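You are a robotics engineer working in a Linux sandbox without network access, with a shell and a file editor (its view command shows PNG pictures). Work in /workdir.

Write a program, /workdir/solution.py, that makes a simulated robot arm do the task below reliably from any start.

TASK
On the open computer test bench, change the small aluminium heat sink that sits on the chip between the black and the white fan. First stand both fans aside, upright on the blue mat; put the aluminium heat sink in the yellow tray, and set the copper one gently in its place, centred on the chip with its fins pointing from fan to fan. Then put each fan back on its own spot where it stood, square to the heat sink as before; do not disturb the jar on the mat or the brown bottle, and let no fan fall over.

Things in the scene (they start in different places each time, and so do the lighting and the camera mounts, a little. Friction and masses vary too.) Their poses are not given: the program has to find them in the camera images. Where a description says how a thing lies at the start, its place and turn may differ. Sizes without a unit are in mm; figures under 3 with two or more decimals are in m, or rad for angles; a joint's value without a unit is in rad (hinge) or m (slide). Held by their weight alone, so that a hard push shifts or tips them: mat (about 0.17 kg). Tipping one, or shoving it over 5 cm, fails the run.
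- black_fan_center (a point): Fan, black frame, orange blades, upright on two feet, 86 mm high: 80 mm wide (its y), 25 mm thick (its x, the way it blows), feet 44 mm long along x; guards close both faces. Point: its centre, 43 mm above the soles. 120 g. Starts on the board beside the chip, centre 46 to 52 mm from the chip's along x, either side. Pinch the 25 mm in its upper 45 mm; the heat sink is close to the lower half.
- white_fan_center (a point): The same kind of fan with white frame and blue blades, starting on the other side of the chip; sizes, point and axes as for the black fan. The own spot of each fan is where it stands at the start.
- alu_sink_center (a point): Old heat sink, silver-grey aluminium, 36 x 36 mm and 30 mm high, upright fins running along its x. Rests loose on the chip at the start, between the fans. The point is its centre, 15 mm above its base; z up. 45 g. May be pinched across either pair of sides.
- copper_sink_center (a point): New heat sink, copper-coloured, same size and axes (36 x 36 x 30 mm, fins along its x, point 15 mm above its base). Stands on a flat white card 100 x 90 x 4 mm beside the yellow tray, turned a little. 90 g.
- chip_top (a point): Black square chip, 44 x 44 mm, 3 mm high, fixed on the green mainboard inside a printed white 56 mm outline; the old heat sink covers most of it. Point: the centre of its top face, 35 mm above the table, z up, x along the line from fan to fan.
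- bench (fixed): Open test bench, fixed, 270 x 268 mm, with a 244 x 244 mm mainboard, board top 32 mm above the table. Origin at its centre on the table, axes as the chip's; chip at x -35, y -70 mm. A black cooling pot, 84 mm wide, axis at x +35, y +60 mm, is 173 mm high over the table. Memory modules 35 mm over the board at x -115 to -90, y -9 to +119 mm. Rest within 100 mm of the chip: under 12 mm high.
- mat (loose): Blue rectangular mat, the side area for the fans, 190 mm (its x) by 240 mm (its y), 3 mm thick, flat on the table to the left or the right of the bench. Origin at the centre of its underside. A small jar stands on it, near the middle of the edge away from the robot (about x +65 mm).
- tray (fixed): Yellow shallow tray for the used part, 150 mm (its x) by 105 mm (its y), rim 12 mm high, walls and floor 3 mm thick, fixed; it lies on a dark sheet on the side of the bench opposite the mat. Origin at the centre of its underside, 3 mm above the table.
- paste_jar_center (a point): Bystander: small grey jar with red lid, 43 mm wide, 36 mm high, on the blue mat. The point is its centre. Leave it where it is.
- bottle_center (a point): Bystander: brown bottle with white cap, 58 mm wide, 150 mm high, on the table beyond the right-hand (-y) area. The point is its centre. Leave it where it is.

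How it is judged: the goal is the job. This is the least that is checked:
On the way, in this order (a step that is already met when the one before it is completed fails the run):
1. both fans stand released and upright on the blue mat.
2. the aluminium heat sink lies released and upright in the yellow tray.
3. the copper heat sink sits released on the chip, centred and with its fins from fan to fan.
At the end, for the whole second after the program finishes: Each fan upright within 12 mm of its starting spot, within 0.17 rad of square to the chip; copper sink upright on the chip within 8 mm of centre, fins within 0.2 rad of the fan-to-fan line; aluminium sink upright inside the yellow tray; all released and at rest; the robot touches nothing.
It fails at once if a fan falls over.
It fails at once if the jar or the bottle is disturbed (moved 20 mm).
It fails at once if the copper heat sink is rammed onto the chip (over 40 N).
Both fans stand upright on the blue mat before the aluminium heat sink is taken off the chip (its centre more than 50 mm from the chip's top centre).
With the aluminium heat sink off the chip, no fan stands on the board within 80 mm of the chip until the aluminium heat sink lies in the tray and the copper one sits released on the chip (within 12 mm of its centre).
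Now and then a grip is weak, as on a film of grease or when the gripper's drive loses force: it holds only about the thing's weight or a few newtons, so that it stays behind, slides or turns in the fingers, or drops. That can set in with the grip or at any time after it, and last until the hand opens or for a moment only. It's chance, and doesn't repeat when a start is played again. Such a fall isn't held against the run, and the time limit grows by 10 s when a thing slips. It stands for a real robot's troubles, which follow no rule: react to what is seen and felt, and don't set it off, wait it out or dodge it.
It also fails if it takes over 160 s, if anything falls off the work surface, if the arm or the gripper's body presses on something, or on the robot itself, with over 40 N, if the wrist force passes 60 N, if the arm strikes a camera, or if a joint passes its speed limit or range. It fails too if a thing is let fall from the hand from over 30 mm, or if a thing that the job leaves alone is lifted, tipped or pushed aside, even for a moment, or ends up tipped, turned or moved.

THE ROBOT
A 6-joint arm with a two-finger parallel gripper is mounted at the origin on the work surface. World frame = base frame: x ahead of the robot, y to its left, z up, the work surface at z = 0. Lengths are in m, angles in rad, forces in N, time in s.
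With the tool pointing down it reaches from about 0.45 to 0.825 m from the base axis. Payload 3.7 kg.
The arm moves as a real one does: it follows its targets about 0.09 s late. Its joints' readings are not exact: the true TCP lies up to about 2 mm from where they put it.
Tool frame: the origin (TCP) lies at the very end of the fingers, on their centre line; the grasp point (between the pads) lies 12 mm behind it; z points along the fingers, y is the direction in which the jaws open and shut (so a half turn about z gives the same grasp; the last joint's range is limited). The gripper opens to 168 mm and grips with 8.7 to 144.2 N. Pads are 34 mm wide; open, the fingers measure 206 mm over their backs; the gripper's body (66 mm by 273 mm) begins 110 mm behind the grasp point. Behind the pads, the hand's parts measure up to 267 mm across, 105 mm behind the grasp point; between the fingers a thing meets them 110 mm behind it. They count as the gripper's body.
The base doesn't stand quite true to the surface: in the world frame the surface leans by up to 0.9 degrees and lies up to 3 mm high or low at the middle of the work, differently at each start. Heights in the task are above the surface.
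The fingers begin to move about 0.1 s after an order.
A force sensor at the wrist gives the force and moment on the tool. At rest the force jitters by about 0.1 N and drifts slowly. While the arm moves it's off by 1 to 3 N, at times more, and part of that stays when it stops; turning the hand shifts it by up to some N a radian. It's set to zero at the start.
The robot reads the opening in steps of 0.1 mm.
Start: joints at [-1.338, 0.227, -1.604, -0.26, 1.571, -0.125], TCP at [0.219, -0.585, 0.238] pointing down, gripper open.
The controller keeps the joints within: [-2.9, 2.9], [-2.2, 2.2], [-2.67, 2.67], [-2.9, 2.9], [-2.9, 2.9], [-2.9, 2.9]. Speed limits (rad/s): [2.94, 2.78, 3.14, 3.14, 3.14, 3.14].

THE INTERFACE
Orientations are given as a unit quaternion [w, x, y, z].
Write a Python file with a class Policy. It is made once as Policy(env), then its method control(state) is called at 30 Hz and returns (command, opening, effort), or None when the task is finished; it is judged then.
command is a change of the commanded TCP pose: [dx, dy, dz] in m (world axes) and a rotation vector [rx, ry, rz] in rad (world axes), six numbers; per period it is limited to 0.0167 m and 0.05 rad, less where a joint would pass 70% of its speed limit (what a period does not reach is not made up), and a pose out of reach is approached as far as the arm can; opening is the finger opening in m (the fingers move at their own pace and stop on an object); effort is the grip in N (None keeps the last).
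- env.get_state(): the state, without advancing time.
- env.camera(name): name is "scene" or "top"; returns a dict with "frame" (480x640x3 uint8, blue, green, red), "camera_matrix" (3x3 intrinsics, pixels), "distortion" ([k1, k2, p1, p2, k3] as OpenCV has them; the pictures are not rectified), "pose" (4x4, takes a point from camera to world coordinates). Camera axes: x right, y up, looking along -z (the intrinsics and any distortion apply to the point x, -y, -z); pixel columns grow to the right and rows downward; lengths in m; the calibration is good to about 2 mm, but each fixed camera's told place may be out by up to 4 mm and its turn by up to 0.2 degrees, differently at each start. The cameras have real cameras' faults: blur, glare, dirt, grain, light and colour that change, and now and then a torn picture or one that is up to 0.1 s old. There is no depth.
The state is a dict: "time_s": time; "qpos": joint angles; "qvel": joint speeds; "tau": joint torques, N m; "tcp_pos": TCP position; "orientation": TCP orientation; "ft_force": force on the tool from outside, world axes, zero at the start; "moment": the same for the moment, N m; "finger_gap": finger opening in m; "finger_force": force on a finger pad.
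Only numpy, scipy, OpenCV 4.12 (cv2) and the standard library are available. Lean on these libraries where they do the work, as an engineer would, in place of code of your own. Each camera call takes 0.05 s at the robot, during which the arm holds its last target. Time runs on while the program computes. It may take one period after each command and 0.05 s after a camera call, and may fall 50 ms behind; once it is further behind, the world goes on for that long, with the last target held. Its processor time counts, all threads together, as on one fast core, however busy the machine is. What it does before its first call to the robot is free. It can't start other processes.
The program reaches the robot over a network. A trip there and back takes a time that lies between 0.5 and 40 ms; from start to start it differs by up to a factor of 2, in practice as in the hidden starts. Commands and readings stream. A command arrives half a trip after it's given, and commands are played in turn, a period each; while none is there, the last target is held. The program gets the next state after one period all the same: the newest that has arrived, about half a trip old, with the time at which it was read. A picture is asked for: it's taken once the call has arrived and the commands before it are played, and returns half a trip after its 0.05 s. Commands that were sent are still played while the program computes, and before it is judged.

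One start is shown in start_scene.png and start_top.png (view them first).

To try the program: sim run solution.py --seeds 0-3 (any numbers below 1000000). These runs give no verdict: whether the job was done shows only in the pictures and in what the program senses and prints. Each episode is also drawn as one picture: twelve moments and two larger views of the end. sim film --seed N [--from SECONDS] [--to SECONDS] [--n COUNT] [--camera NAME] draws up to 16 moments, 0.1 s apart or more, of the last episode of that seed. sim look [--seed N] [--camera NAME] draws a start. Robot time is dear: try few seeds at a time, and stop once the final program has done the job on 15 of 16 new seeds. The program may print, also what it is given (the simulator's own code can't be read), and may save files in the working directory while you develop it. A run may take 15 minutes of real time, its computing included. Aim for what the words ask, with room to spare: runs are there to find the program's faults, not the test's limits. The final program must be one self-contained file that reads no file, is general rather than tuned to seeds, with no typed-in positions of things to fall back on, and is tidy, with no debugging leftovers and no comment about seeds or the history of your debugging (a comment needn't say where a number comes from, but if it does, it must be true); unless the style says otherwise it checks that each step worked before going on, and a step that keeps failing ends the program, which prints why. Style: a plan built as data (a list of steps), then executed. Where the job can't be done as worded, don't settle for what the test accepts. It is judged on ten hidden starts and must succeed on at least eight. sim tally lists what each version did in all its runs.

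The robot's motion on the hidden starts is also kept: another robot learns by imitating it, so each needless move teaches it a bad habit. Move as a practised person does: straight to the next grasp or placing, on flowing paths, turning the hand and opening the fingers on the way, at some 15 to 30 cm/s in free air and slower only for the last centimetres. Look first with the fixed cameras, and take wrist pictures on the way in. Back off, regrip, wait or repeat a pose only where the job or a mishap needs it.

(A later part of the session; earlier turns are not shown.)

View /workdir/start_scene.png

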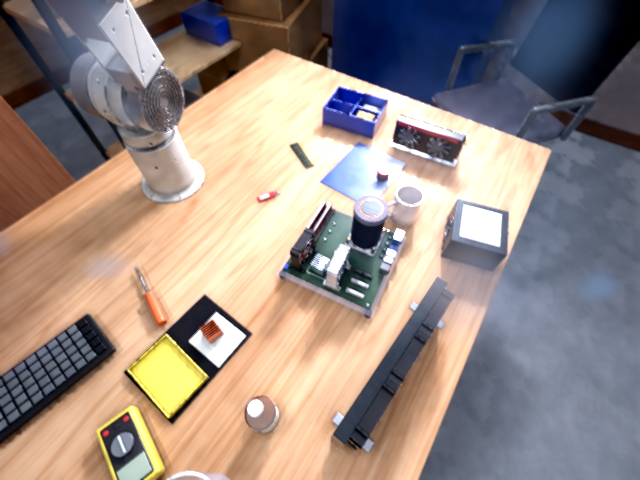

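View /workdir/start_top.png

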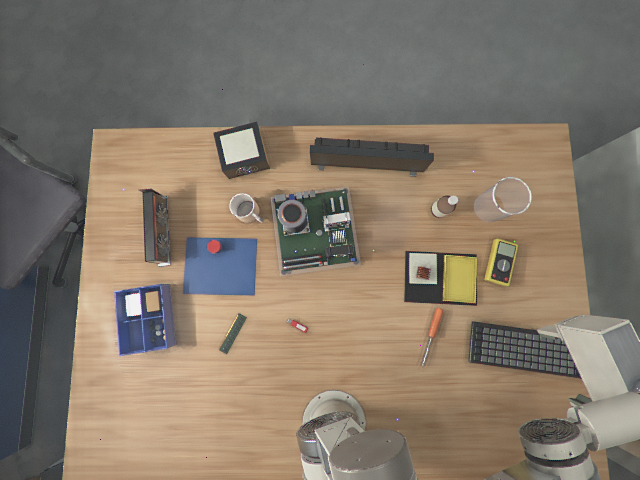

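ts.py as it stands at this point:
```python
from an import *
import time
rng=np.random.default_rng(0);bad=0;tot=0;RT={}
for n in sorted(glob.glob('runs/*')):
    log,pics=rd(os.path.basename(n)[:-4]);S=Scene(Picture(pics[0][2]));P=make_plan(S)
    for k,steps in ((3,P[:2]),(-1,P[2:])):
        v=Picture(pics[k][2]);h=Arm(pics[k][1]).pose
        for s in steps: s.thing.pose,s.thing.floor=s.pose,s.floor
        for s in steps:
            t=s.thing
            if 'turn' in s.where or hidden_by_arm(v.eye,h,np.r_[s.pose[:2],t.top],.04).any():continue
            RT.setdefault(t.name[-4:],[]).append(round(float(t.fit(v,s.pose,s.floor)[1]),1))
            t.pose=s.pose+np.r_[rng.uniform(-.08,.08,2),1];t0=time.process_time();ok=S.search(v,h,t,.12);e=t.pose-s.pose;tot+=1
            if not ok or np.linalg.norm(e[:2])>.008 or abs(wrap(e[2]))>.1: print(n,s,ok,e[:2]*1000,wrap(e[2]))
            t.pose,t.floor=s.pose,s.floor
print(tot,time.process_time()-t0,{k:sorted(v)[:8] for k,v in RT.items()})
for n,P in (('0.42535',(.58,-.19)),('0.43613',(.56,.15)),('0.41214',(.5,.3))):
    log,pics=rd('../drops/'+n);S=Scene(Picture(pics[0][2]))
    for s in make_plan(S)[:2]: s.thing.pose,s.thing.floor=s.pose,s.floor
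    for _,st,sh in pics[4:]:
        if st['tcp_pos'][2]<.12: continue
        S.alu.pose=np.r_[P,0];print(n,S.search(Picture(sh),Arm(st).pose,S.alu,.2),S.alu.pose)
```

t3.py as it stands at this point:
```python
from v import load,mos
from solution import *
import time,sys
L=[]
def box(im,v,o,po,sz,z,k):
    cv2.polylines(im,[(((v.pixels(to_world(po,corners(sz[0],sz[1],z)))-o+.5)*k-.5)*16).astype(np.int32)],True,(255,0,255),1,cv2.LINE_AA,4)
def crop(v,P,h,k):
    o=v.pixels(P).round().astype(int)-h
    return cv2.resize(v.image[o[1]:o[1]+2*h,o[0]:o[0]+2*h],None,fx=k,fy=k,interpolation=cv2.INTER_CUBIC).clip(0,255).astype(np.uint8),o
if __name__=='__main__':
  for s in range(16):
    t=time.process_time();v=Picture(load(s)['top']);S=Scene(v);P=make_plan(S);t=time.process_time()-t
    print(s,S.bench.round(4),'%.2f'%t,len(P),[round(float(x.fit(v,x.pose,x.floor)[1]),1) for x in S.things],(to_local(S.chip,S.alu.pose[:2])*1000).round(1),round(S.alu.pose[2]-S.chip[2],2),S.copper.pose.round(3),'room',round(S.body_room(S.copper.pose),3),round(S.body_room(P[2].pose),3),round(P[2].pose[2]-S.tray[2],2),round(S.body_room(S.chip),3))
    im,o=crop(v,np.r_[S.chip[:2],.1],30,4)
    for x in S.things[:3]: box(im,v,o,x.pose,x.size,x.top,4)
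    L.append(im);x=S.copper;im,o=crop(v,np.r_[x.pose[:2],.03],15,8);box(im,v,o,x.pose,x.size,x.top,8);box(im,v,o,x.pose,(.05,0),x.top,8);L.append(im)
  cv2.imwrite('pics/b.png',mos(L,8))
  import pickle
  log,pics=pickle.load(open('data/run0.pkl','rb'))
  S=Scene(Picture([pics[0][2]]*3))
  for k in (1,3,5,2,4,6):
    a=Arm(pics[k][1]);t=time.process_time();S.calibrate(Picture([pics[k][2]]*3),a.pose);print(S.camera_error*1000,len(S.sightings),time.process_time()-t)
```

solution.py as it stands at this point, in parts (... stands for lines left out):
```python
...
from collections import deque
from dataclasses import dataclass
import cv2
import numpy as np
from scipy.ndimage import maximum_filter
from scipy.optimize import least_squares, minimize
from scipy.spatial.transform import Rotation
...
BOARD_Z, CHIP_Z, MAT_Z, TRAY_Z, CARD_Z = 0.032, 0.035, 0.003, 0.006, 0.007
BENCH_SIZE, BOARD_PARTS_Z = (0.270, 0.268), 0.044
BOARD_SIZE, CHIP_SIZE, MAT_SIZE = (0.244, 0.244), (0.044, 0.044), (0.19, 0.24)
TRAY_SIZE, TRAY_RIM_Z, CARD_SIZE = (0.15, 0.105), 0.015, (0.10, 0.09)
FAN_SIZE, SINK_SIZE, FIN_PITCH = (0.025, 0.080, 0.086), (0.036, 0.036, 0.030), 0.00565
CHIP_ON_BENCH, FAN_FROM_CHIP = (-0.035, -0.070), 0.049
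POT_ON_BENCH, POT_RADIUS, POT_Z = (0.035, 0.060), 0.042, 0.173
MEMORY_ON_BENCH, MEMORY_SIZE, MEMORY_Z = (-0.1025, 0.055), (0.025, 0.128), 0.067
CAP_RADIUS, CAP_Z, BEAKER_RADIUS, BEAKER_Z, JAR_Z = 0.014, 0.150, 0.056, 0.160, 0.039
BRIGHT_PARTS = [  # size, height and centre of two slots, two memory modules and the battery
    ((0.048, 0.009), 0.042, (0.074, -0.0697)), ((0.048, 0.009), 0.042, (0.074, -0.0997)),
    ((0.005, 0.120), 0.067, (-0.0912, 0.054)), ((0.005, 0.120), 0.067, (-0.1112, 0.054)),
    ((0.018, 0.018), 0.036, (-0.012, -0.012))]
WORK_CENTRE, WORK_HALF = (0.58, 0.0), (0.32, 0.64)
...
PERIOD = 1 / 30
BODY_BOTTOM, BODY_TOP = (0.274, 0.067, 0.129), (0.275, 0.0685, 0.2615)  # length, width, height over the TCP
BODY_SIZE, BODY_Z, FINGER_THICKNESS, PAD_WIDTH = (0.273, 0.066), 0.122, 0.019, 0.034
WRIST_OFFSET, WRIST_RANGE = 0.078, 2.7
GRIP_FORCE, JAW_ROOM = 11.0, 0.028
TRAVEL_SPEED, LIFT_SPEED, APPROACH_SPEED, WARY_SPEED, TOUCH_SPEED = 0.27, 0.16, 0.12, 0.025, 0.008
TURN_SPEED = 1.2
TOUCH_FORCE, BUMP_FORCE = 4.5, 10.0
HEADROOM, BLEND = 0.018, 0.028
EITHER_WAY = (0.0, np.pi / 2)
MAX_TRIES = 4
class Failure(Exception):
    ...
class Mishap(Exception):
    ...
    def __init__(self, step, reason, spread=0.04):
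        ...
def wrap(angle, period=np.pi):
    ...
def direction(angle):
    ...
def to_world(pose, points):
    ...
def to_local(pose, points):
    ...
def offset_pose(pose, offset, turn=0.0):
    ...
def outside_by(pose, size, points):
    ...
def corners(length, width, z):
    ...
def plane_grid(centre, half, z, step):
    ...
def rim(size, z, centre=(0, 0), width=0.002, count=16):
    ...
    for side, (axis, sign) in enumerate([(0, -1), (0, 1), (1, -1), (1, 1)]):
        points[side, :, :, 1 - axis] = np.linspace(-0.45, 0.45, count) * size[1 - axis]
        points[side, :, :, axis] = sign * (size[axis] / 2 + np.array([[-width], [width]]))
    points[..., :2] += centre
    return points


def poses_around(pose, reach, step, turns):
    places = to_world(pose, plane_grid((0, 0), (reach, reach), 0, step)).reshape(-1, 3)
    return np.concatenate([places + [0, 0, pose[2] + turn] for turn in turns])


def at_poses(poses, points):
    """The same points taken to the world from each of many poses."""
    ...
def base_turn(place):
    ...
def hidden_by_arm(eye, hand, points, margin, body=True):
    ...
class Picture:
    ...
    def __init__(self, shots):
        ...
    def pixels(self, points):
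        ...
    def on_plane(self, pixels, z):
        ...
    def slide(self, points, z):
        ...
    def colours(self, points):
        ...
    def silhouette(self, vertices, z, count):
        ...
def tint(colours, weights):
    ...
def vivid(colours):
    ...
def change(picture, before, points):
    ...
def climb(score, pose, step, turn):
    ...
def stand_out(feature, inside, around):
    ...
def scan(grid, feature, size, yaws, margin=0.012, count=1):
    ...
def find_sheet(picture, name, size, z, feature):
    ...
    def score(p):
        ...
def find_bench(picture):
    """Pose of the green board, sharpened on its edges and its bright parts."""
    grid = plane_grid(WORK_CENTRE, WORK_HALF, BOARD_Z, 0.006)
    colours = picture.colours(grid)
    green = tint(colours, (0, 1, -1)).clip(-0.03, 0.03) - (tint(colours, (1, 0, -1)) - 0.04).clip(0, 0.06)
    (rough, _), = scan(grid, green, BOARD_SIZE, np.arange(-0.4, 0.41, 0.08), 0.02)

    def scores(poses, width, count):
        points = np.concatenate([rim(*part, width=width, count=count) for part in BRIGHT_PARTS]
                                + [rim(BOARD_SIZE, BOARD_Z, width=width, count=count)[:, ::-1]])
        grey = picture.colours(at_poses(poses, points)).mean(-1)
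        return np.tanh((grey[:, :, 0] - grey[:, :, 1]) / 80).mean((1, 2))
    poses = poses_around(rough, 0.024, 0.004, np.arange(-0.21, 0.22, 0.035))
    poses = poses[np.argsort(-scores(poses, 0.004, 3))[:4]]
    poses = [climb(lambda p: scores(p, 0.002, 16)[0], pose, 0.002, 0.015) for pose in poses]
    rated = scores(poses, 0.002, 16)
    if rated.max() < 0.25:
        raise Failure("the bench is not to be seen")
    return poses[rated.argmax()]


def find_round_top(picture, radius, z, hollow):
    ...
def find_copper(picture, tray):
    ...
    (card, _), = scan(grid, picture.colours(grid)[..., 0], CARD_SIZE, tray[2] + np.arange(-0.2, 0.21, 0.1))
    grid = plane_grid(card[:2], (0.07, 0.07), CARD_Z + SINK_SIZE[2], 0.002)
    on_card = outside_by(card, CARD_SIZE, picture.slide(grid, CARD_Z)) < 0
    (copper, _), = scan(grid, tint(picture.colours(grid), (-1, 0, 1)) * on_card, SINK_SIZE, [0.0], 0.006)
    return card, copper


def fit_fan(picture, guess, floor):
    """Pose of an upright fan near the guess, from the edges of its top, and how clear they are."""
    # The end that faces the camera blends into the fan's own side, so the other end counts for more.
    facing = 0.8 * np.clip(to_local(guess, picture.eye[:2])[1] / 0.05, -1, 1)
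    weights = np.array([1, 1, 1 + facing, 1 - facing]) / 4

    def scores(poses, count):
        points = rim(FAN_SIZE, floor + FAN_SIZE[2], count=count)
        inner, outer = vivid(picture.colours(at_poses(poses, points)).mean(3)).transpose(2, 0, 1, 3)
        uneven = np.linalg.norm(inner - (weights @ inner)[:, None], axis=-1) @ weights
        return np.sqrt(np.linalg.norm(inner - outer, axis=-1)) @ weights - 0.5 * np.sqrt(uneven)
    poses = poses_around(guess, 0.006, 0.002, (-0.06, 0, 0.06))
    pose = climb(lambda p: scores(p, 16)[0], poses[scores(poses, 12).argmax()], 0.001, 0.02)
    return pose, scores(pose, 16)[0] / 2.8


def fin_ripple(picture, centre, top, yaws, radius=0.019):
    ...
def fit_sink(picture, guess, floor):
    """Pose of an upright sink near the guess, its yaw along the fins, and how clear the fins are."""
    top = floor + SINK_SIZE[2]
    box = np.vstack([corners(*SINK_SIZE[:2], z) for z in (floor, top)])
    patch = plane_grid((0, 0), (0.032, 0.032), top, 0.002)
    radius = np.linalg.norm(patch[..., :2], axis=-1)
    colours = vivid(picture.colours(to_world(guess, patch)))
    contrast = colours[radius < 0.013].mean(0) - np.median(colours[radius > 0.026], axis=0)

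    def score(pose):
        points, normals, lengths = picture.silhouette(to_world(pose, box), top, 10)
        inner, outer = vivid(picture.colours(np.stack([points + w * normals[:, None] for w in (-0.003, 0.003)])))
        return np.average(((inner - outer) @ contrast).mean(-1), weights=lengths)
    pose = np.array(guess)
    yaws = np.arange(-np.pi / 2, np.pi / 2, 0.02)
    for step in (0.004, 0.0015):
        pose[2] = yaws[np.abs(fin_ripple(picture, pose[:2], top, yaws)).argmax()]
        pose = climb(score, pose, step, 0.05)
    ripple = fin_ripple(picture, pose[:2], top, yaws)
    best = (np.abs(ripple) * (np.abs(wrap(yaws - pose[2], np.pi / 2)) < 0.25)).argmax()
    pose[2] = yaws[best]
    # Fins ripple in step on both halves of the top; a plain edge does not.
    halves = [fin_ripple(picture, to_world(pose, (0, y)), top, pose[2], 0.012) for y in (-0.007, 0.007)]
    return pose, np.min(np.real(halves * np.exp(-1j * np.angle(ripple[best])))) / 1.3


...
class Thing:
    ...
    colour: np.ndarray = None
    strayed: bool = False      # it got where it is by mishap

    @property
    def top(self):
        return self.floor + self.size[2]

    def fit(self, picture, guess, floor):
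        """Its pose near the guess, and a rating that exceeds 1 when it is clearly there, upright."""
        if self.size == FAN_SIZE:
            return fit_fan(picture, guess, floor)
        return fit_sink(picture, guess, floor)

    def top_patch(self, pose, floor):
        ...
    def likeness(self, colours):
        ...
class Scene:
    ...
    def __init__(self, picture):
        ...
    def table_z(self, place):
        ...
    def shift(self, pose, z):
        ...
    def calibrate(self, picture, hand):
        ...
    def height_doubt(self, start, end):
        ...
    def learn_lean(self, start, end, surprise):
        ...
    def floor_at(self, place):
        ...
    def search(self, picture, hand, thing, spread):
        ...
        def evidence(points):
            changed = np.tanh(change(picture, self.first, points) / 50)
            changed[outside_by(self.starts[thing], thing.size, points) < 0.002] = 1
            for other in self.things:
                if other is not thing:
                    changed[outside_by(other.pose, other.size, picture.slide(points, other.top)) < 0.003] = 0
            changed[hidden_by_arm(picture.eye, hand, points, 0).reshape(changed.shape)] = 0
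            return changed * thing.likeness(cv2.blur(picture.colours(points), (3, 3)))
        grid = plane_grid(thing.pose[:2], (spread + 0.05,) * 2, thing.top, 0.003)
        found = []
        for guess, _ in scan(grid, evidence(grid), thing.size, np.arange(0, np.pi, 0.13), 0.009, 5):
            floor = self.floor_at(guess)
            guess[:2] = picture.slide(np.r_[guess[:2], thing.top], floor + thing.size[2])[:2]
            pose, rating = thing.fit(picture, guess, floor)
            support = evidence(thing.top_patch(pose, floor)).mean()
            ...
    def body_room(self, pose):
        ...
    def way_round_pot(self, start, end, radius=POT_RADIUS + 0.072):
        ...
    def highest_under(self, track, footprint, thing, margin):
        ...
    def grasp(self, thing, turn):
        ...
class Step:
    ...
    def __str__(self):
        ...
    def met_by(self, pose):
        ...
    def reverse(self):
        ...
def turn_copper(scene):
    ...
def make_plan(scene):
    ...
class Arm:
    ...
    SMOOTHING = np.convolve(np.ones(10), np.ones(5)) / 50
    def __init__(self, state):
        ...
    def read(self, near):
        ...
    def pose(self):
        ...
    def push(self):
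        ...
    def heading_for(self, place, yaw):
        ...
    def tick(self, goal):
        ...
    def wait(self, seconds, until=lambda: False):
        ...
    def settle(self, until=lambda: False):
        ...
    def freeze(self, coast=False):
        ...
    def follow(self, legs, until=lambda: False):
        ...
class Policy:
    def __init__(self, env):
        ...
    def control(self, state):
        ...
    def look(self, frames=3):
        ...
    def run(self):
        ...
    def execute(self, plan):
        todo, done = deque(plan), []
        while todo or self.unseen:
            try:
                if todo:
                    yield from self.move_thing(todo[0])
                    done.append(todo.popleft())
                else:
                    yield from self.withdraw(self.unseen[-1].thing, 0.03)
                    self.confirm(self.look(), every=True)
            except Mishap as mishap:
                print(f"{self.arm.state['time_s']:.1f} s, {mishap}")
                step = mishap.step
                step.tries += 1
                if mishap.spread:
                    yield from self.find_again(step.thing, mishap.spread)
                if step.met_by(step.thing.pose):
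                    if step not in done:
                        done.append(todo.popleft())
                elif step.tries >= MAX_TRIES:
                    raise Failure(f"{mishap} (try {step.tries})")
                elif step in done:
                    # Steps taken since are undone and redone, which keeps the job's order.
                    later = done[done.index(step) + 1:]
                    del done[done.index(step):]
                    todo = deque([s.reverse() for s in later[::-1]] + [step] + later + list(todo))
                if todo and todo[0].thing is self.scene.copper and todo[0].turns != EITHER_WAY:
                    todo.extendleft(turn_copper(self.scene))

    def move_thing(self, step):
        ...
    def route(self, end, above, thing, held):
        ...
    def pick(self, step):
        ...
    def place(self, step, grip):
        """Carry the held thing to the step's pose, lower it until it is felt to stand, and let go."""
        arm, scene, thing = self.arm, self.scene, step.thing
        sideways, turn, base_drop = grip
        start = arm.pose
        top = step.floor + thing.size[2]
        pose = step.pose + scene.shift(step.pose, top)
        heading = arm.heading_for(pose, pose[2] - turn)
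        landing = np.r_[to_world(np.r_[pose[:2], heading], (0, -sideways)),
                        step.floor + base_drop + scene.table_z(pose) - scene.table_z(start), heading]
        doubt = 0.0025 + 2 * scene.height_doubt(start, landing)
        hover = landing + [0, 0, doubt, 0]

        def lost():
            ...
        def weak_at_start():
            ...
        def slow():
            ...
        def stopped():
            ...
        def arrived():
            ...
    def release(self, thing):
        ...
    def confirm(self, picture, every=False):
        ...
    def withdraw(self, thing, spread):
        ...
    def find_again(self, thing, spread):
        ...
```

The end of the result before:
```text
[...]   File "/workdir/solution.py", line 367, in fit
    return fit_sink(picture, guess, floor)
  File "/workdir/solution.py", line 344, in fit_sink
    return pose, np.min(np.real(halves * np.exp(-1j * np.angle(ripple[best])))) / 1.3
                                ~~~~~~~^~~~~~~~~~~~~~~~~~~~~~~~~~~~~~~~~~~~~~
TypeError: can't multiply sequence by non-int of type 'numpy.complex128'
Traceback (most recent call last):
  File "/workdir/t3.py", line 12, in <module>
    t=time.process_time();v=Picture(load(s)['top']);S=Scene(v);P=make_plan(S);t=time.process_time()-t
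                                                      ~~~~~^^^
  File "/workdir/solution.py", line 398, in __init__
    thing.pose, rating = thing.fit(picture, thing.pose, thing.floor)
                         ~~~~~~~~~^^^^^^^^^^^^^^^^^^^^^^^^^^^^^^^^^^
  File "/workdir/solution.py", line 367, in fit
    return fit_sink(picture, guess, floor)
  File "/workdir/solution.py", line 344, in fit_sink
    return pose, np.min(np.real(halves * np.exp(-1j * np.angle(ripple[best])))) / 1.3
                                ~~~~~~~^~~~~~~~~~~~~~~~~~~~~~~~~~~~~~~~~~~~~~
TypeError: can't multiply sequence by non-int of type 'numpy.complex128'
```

```bash
cd /workdir; sed -i 's/np.min(np.real(halves \* np.exp(-1j \* np.angle(ripple\[best\])))) \/ 1.3/(np.array(halves) * np.exp(-1j * np.angle(ripple[best]))).real.min() \/ 1.3/' solution.py; python3 ts.py; python3 t3.py | head -16 | cut -c1-110
```

```text
runs/0.41857.pkl near fan to the mat True [1.54 8.18] 2.9496411102503117e-06
runs/0.42637.pkl far fan to the mat True [  1.6  -12.04] 0.03579211660898918
runs/0.43518.pkl far fan to the mat True [ -0.12 -33.8 ] -0.02625558038764564
runs/0.43597.pkl near fan to the mat True [ -5.94 -24.2 ] 0.40996391517943676
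runs/0.43597.pkl far fan to the mat True [ -0.8  -16.17] 0.005060328110106704
runs/0.44894.pkl near fan to the mat True [-1.26 11.69] -0.006245747431701254
runs/0.46486.pkl far fan to the mat True [-1.37 31.03] 0.029177687538897823
58 0.10787760699999893 {' fan': [1.4, 1.6, 1.6, 1.7, 1.7, 1.7, 1.7, 1.8], 'sink': [1.6, 3.0, 3.0, 4.4, 5.8, 6.1, 6.3, 7.0]}
0.42535 False [ 0.58 -0.19  0.  ]
0.42535 False [ 0.58 -0.19  0.  ]
0.42535 False [ 0.58 -0.19  0.  ]
0.42535 False [ 0.58 -0.19  0.  ]
0.42535 False [ 0.58 -0.19  0.  ]
0.43613 True [0.6  0.03 0.05]
0.43613 False [0.56 0.15 0.  ]
0.43613 False [0.56 0.15 0.  ]
0.43613 False [0.56 0.15 0.  ]
0.43613 True [ 0.44  0.26 -0.33]
0.41214 False [0.5 0.3 0. ]
0 [ 0.6308 -0.0402 -0.1389] 0.33 6 [3.6, 1.9, 16.0, 4.2] [2.8 2.5] -0.09 [ 0.423  0.32  -0.211] room 0.232 0.1
1 [ 0.612  -0.0686 -0.0182] 0.63 6 [3.5, 2.2, 1.5, 4.5] [3.7 2.1] -0.05 [ 0.443 -0.293  0.509] room 0.108 0.10
2 [ 0.5866  0.02   -0.1129] 0.65 6 [3.5, 1.7, 27.6, 17.0] [-1.2  1.9] -0.08 [ 0.494 -0.273 -0.171] room 0.045 
3 [0.5819 0.0829 0.0337] 0.62 6 [1.4, 3.2, 31.1, 7.7] [ 0.8 -3.4] -0.02 [ 0.551  0.443 -0.131] room 0.213 0.08
4 [ 0.536   0.0012 -0.122 ] 0.64 7 [1.8, 3.8, 26.4, 14.0] [2.4 1.1] -0.05 [ 0.568 -0.26   0.289] room -0.0 0.0
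5 [0.5328 0.0887 0.0696] 0.62 6 [4.3, 1.4, 6.5, 3.3] [ 1.9 -0.9] 0.04 [0.526 0.424 0.009] room 0.198 0.071 0.0
6 [ 0.6472  0.0525 -0.0254] 0.64 6 [3.8, 2.0, 5.6, 4.3] [ 1.1 -1.8] 0.03 [ 0.459 -0.292  1.029] room 0.201 0.1
7 [ 0.5879 -0.0871 -0.1061] 0.64 6 [2.2, 3.6, 19.6, 9.3] [ 3.1 -2.3] 0.06 [ 0.518 -0.407 -0.151] room 0.033 0.
8 [ 0.5831  0.0046 -0.0789] 0.64 6 [2.1, 3.3, 19.1, 4.8] [-0.1  3. ] -0.07 [0.519 0.385 0.069] room 0.255 0.13
9 [ 0.6318 -0.0118  0.0894] 0.68 6 [4.0, 2.1, 14.8, 6.3] [-2.3 -0.9] -0.08 [0.558 0.375 0.129] room 0.26 0.139
10 [ 0.6449  0.031  -0.1017] 0.66 6 [2.0, 3.9, 19.8, 4.0] [-0.4  2. ] -0.05 [0.395 0.413 0.689] room 0.362 0.1
11 [ 0.5621  0.019  -0.1315] 0.61 6 [2.1, 3.8, 18.7, 14.2] [3.1 1.3] -0.02 [ 0.519 -0.347 -0.291] room 0.031 0
12 [ 0.6577  0.0661 -0.0907] 0.62 6 [4.0, 1.6, 8.6, 5.1] [3.5 3.4] -0.0 [ 0.561  0.416 -0.271] room 0.183 0.09
13 [ 0.5184 -0.0441 -0.0666] 0.63 6 [3.3, 1.6, 4.0, 5.3] [2.8 1.5] 0.06 [ 0.497 -0.262  0.089] room 0.05 0.053
14 [0.6399 0.0131 0.1181] 0.66 6 [1.8, 4.0, 8.6, 6.8] [-0.   0.4] -0.11 [0.5   0.244 1.429] room 0.115 0.22 0.
15 [ 0.5399  0.004  -0.1294] 0.65 6 [1.9, 3.7, 6.9, 4.3] [-0.   2.7] 0.04 [ 0.471  0.426 -0.011] room 0.291 0.
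```

```bash
cd /workdir; python3 - <<'E'
s=open('solution.py').read()
def R(a,b):
    global s
    assert s.count(a)==1,(a,s.count(a)); s=s.replace(a,b)
R('def poses_around(pose, reach, step, turns):\n    places = to_world(pose, plane_grid((0, 0), (reach, reach), 0, step))','def poses_around(pose, half, step, turns):\n    places = to_world(pose, plane_grid((0, 0), half, 0, step))')
R('poses_around(rough, 0.024,','poses_around(rough, (0.024, 0.024),')
R('poses_around(guess, 0.006,','poses_around(guess, (0.006, reach),')
R('def fit_fan(picture, guess, floor):','def fit_fan(picture, guess, floor, reach):')
R('def fit(self, picture, guess, floor):','def fit(self, picture, guess, floor, reach=0.006):')
R('return fit_fan(picture, guess, floor)','return fit_fan(picture, guess, floor, reach)')
R('pose, rating = thing.fit(picture, guess, floor)\n            support','pose, rating = thing.fit(picture, guess, floor, reach=0.030)\n            support')
R('heading = arm.heading_for(pose, pose[2] - turn)','heading = arm.heading_for(pose, pose[2] - (turn if step.tolerance[1] < np.pi else 0))')
R('later = done[done.index(step) + 1:]','later = list({s.thing: s for s in done[done.index(step) + 1:]}.values())')
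open('solution.py','w').write(s)
E
python3 ts.py | head -8
cat > drop.py <<'E'

_D=Policy
class Policy(_D):
    def __init__(s,env):
        super().__init__(env); s.at=None; s.cond=None; s.used=set(); s.rng=np.random.default_rng()
    def place(s,step,grip):
        k=str(step); s.w=step.thing.size[0]
        if k not in s.used and 'turn' not in k and ('sink' in k or s.rng.random()<.4):
            z0=s.arm.pose[2]; z1=z0-step.thing.floor+step.floor; p=step.pose[:2]; st=lambda:s.arm.pose
            s.cond=(lambda:st()[2]>z0+.008) if s.rng.random()<.4 else (lambda:st()[2]<z1+.05 and np.linalg.norm(st()[:2]-p)<.03)
        s.used.add(k)
        return (yield from super().place(step,grip))
    def control(s,st):
        c=super().control(st)
        if s.cond and s.cond(): s.cond=None; s.at=st['time_s']; print('  DROP',s.tag,round(s.at,1),st['tcp_pos'].round(3))
        if c and s.at and st['time_s']<s.at+.12: c=(c[0],s.w+.003,c[2])
        return c
E
rm runs/*; cat solution.py hook.py drop.py > dev.py; sim run dev.py --seeds 24-26 | grep -v '  touch'
```

```text
runs/0.41857.pkl near fan to the mat True [1.6  8.17] -0.0052231224279835065
runs/0.43033.pkl far fan to its own spot True [ -8.67 -18.48] -0.034659567947554315
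runs/0.43518.pkl far fan to its own spot True [  2.48 -22.82] -0.0024158715213784543
runs/0.43597.pkl near fan to the mat True [ -5.94 -24.2 ] 0.40996391517943676
runs/0.45887.pkl far fan to the mat True [-1.53 31.35] 0.029021311244892933
runs/0.45887.pkl far fan to its own spot True [  5.23 -20.86] 0.1582581764837261
runs/0.46486.pkl far fan to the mat True [-1.37 31.03] 0.029177687538897823
58 0.12325466599999757 {' fan': [1.4, 1.6, 1.6, 1.7, 1.7, 1.7, 1.7, 1.8], 'sink': [1.6, 3.0, 3.0, 4.4, 5.8, 6.1, 6.3, 7.0]}
seed 24: ran (28.03 s, 0.54 s of it while the program computed)
  peaks (forces smoothed over 0.04 s; joint_speed as a share of its limit): {'wrist_N': 8.01, 'joint_speed': 0.41}
  printed:
      dump /workdir/runs/0.42535.pkl
      DROP place near fan to the mat 4.5 [ 0.532 -0.118  0.095]
    5.3 s, near fan to the mat: it slipped from the fingers
      fit near fan d [1.2 0.1] dyaw 0.04 rating 1.5
      fit near fan d [-4.7 -2.7] dyaw 0.09 rating 1.7
      fit near fan d [-0.4  7.6] dyaw 0.01 rating 2.0
      fit near fan d [-4.  0.] dyaw 0.00 rating 1.5
      fit near fan d [ 7.  -0.3] dyaw -0.05 rating 2.5
    11.9 s, near fan to the mat: no firm grip
      fit near fan d [-2.9  6.3] dyaw -0.08 rating 2.0
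      fit near fan d [2.  1.5] dyaw -0.01 rating 1.1
      fit near fan d [-6.2  3.2] dyaw 0.07 rating 1.6
      fit near fan d [-0.7  2.5] dyaw 0.01 rating 2.2
      fit near fan d [ 2.4 -2.7] dyaw 0.01 rating 2.1
    18.9 s, near fan to the mat: no firm grip
      fit near fan d [-4.3 -0.4] dyaw -0.03 rating 1.9
      fit near fan d [-4.6  2. ] dyaw 0.05 rating 1.3
      fit near fan d [0.6 0. ] dyaw 0.00 rating 2.2
      fit near fan d [ 1.9 -2.3] dyaw 0.02 rating 2.1
      fit near fan d [ 0.5 10.6] dyaw -0.09 rating 1.6
    24.8 s, near fan to the mat: no firm grip
      fit near fan d [-3.4  7.7] dyaw -0.08 rating 2.0
      fit near fan d [-5.7  1.9] dyaw -0.00 rating 1.4
      fit near fan d [ 1.9 -1.7] dyaw 0.03 rating 2.1
      fit near fan d [ 0.5 -1.8] dyaw 0.02 rating 2.3
      fit near fan d [-2.3 11.6] dyaw -0.07 rating 1.6
    Stopped: near fan to the mat: no firm grip (try 4)
seed 25: stopped at 33.37 s: the force at the wrist passed 60 N (33.37 s, 0.43 s of it while the program computed)
  peaks (forces smoothed over 0.04 s; joint_speed as a share of its limit): {'wrist_N': 60.6, 'joint_speed': 0.22}
  printed:
      dump /workdir/runs/0.43613.pkl
      DROP place far fan to the mat 5.2 [ 0.639 -0.004  0.094]
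    6.0 s, far fan to the mat: it slipped from the fingers
      fit far fan d [ 0.4 -1.1] dyaw 0.03 rating 2.7
      fit far fan d [  1.5 -31.9] dyaw -0.13 rating 1.7
      fit far fan d [-4.1  8.5] dyaw 0.12 rating 0.9
      fit far fan d [ 0.  13.4] dyaw 0.02 rating 1.2
      fit far fan d [-4.2  9.9] dyaw -0.08 rating 0.8
      fit far fan d [-2.5  0.5] dyaw -0.02 rating 3.4
      fit near fan d [1.7 9.5] dyaw -0.03 rating 2.1
      DROP place aluminium sink to the tray 25.8 [0.52  0.44  0.064]
    26.3 s, aluminium sink to the tray: it did not touch down at the expected height
      fit aluminium sink d [1.4 0.4] dyaw -0.03 rating 5.0
      fit aluminium sink d [ 8.9 -8.6] dyaw 0.22 rating -0.2
      fit aluminium sink d [-1.9 -5.5] dyaw -0.03 rating 6.2
      fit aluminium sink d [-5.2 11. ] dyaw -0.26 rating -0.4
      fit aluminium sink d [ 5. -2.] dyaw 1.55 rating 5.1
      DROP place copper sink to the chip 33.0 [0.587 0.017 0.094]
seed 26: stopped at 75.30 s: the program stopped with an error, or used up its computing time (75.3 s, 0.99 s of it while the program computed)
  peaks (forces smoothed over 0.04 s; joint_speed as a share of its limit): {'wrist_N': 35.19, 'joint_speed': 0.44}
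  printed:
    Traceback (most recent call last):
      File "/workdir/dev.py", line 920, in control
        c=super().control(st)
      File "/workdir/dev.py", line 904, in control
        c=super().control(st)
      File "/workdir/dev.py", line 660, in control
        return next(self.program, None)
      File "/workdir/dev.py", line 668, in run
        yield from self.execute(make_plan(self.scene))
      File "/workdir/dev.py", line 682, in execute
        self.confirm(self.look(), every=True)
                     ~~~~~~~~~^^
      File "/workdir/dev.py", line 897, in look
        _p.dump(('pic',(s.tag,s.env.get_state(),shots)),s.f); return Picture(shots)
        ~~~~~~~^^^^^^^^^^^^^^^^^^^^^^^^^^^^^^^^^^^^^^^^^^^^^
    OSError: [Errno 27] File too large
      dump /workdir/runs/0.45523.pkl
      DROP place near fan to the mat 4.4 [ 0.563 -0.195  0.095]
    5.2 s, near fan to the mat: it slipped from the fingers
      fit near fan d [6.6 8.2] dyaw 0.15 rating 1.5
      fit near fan d [2.6 0.6] dyaw -0.10 rating 2.3
      fit near fan d [ -4.5 -29.6] dyaw -0.00 rating 1.4
      fit near fan d [  8.8 -14.3] dyaw -0.09 rating 0.8
      fit near fan d [ 11.7 -34.5] dyaw -0.06 rating 1.8
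    8.2 s, near fan to the mat: the fingers met something on the way
      fit near fan d [-6.9  5. ] dyaw 0.04 rating 2.0
      fit near fan d [ 0.9 11.7] dyaw 0.05 rating 0.6
      fit near fan d [2.8 3.4] dyaw -0.06 rating 2.2
      fit near fan d [ 1.1 16.4] dyaw -0.09 rating 2.2
      fit near fan d [ 3.1 30.9] dyaw -0.08 rating 2.2
      fit near fan d [0.3 4.7] dyaw 0.00 rating 2.2
      fit far fan d [1.6 0.8] dyaw -0.03 rating 4.3
      DROP place aluminium sink to the tray 28.8 [ 0.613 -0.199  0.059]
    29.6 s, aluminium sink to the tray: it slipped from the fingers
      fit aluminium sink d [-0.4  2.9] dyaw -1.55 rating 21.4
      fit aluminium sink d [3.3 0.9] dyaw -0.05 rating 0.1
      fit aluminium sink d [11.9 -0.5] dyaw -0.05 rating 0.3
      fit aluminium sink d [4.3 1.8] dyaw 0.70 rating -0.0
      fit aluminium sink d [-4.7 -2.3] dyaw -0.47 rating 0.1
      DROP place copper sink to the chip 39.8 [ 0.407 -0.275  0.03 ]
    40.6 s, copper sink to the chip: it slipped from the fingers
      fit copper sink d [-0.5 -5.9] dyaw -1.52 rating 2.6
      fit copper sink d [-8.9  5.8] dyaw 0.03 rating -0.3
      fit copper sink d [2.3 0.1] dyaw -1.55 rating 0.5
      fit copper sink d [ 4.2 -1.3] dyaw -1.57 rating -0.2
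      fit copper sink d [-3.2  6.5] dyaw -1.01 rating 1.0
    49.8 s, copper sink to the chip: it did not touch down at the expected height
      fit copper sink d [-1.4 -4. ] dyaw -0.08 rating 7.7
      fit copper sink d [ 1.9 -0.7] dyaw 0.17 rating 0.3
      fit copper sink d [ 6.7 -0.4] dyaw -1.25 rating 0.1
      fit copper sink d [-5.7  3. ] dyaw -0.05 rating 0.0
      fit copper sink d [ 7.1 -5.4] dyaw -1.57 rating 0.4
      fit aluminium sink d [ 1.1 -1.1] dyaw 0.02 rating 4.5
      DROP place far fan to its own spot 57.2 [ 0.658 -0.191  0.129]
    58.4 s, far fan to its own spot: it did not touch down at the expected height
      fit far fan d [ 0.1 -0.8] dyaw 0.07 rating 3.7
      fit far fan d [1.7 9.1] dyaw -0.00 rating 1.4
      fit far fan d [5.2 4.3] dyaw -0.01 rating 0.8
      fit far fan d [-1.7 24.4] dyaw -0.15 rating 1.4
      fit far fan d [ 11.8 -23. ] dyaw -0.27 rating 1.4
      DROP place near fan to its own spot 64.3 [0.527 0.264 0.064]
    65.1 s, near fan to its own spot: it slipped from the fingers
      fit near fan d [2.  1.5] dyaw 0.09 rating 2.6
      fit near fan d [-1.   6.1] dyaw 0.01 rating 1.4
      fit near fan d [8.7 1.9] dyaw -0.15 rating 0.8
      fit near fan d [-1.7 22.8] dyaw 0.13 rating 2.3
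      fit near fan d [-2.5 24.4] dyaw 0.07 rating 0.5
seed 24 drawn, picture: /workdir/pics/film_39_24.png
seed 25 drawn, picture: /workdir/pics/film_39_25.png
seed 26 drawn, picture: /workdir/pics/film_39_26.png
3 run
```

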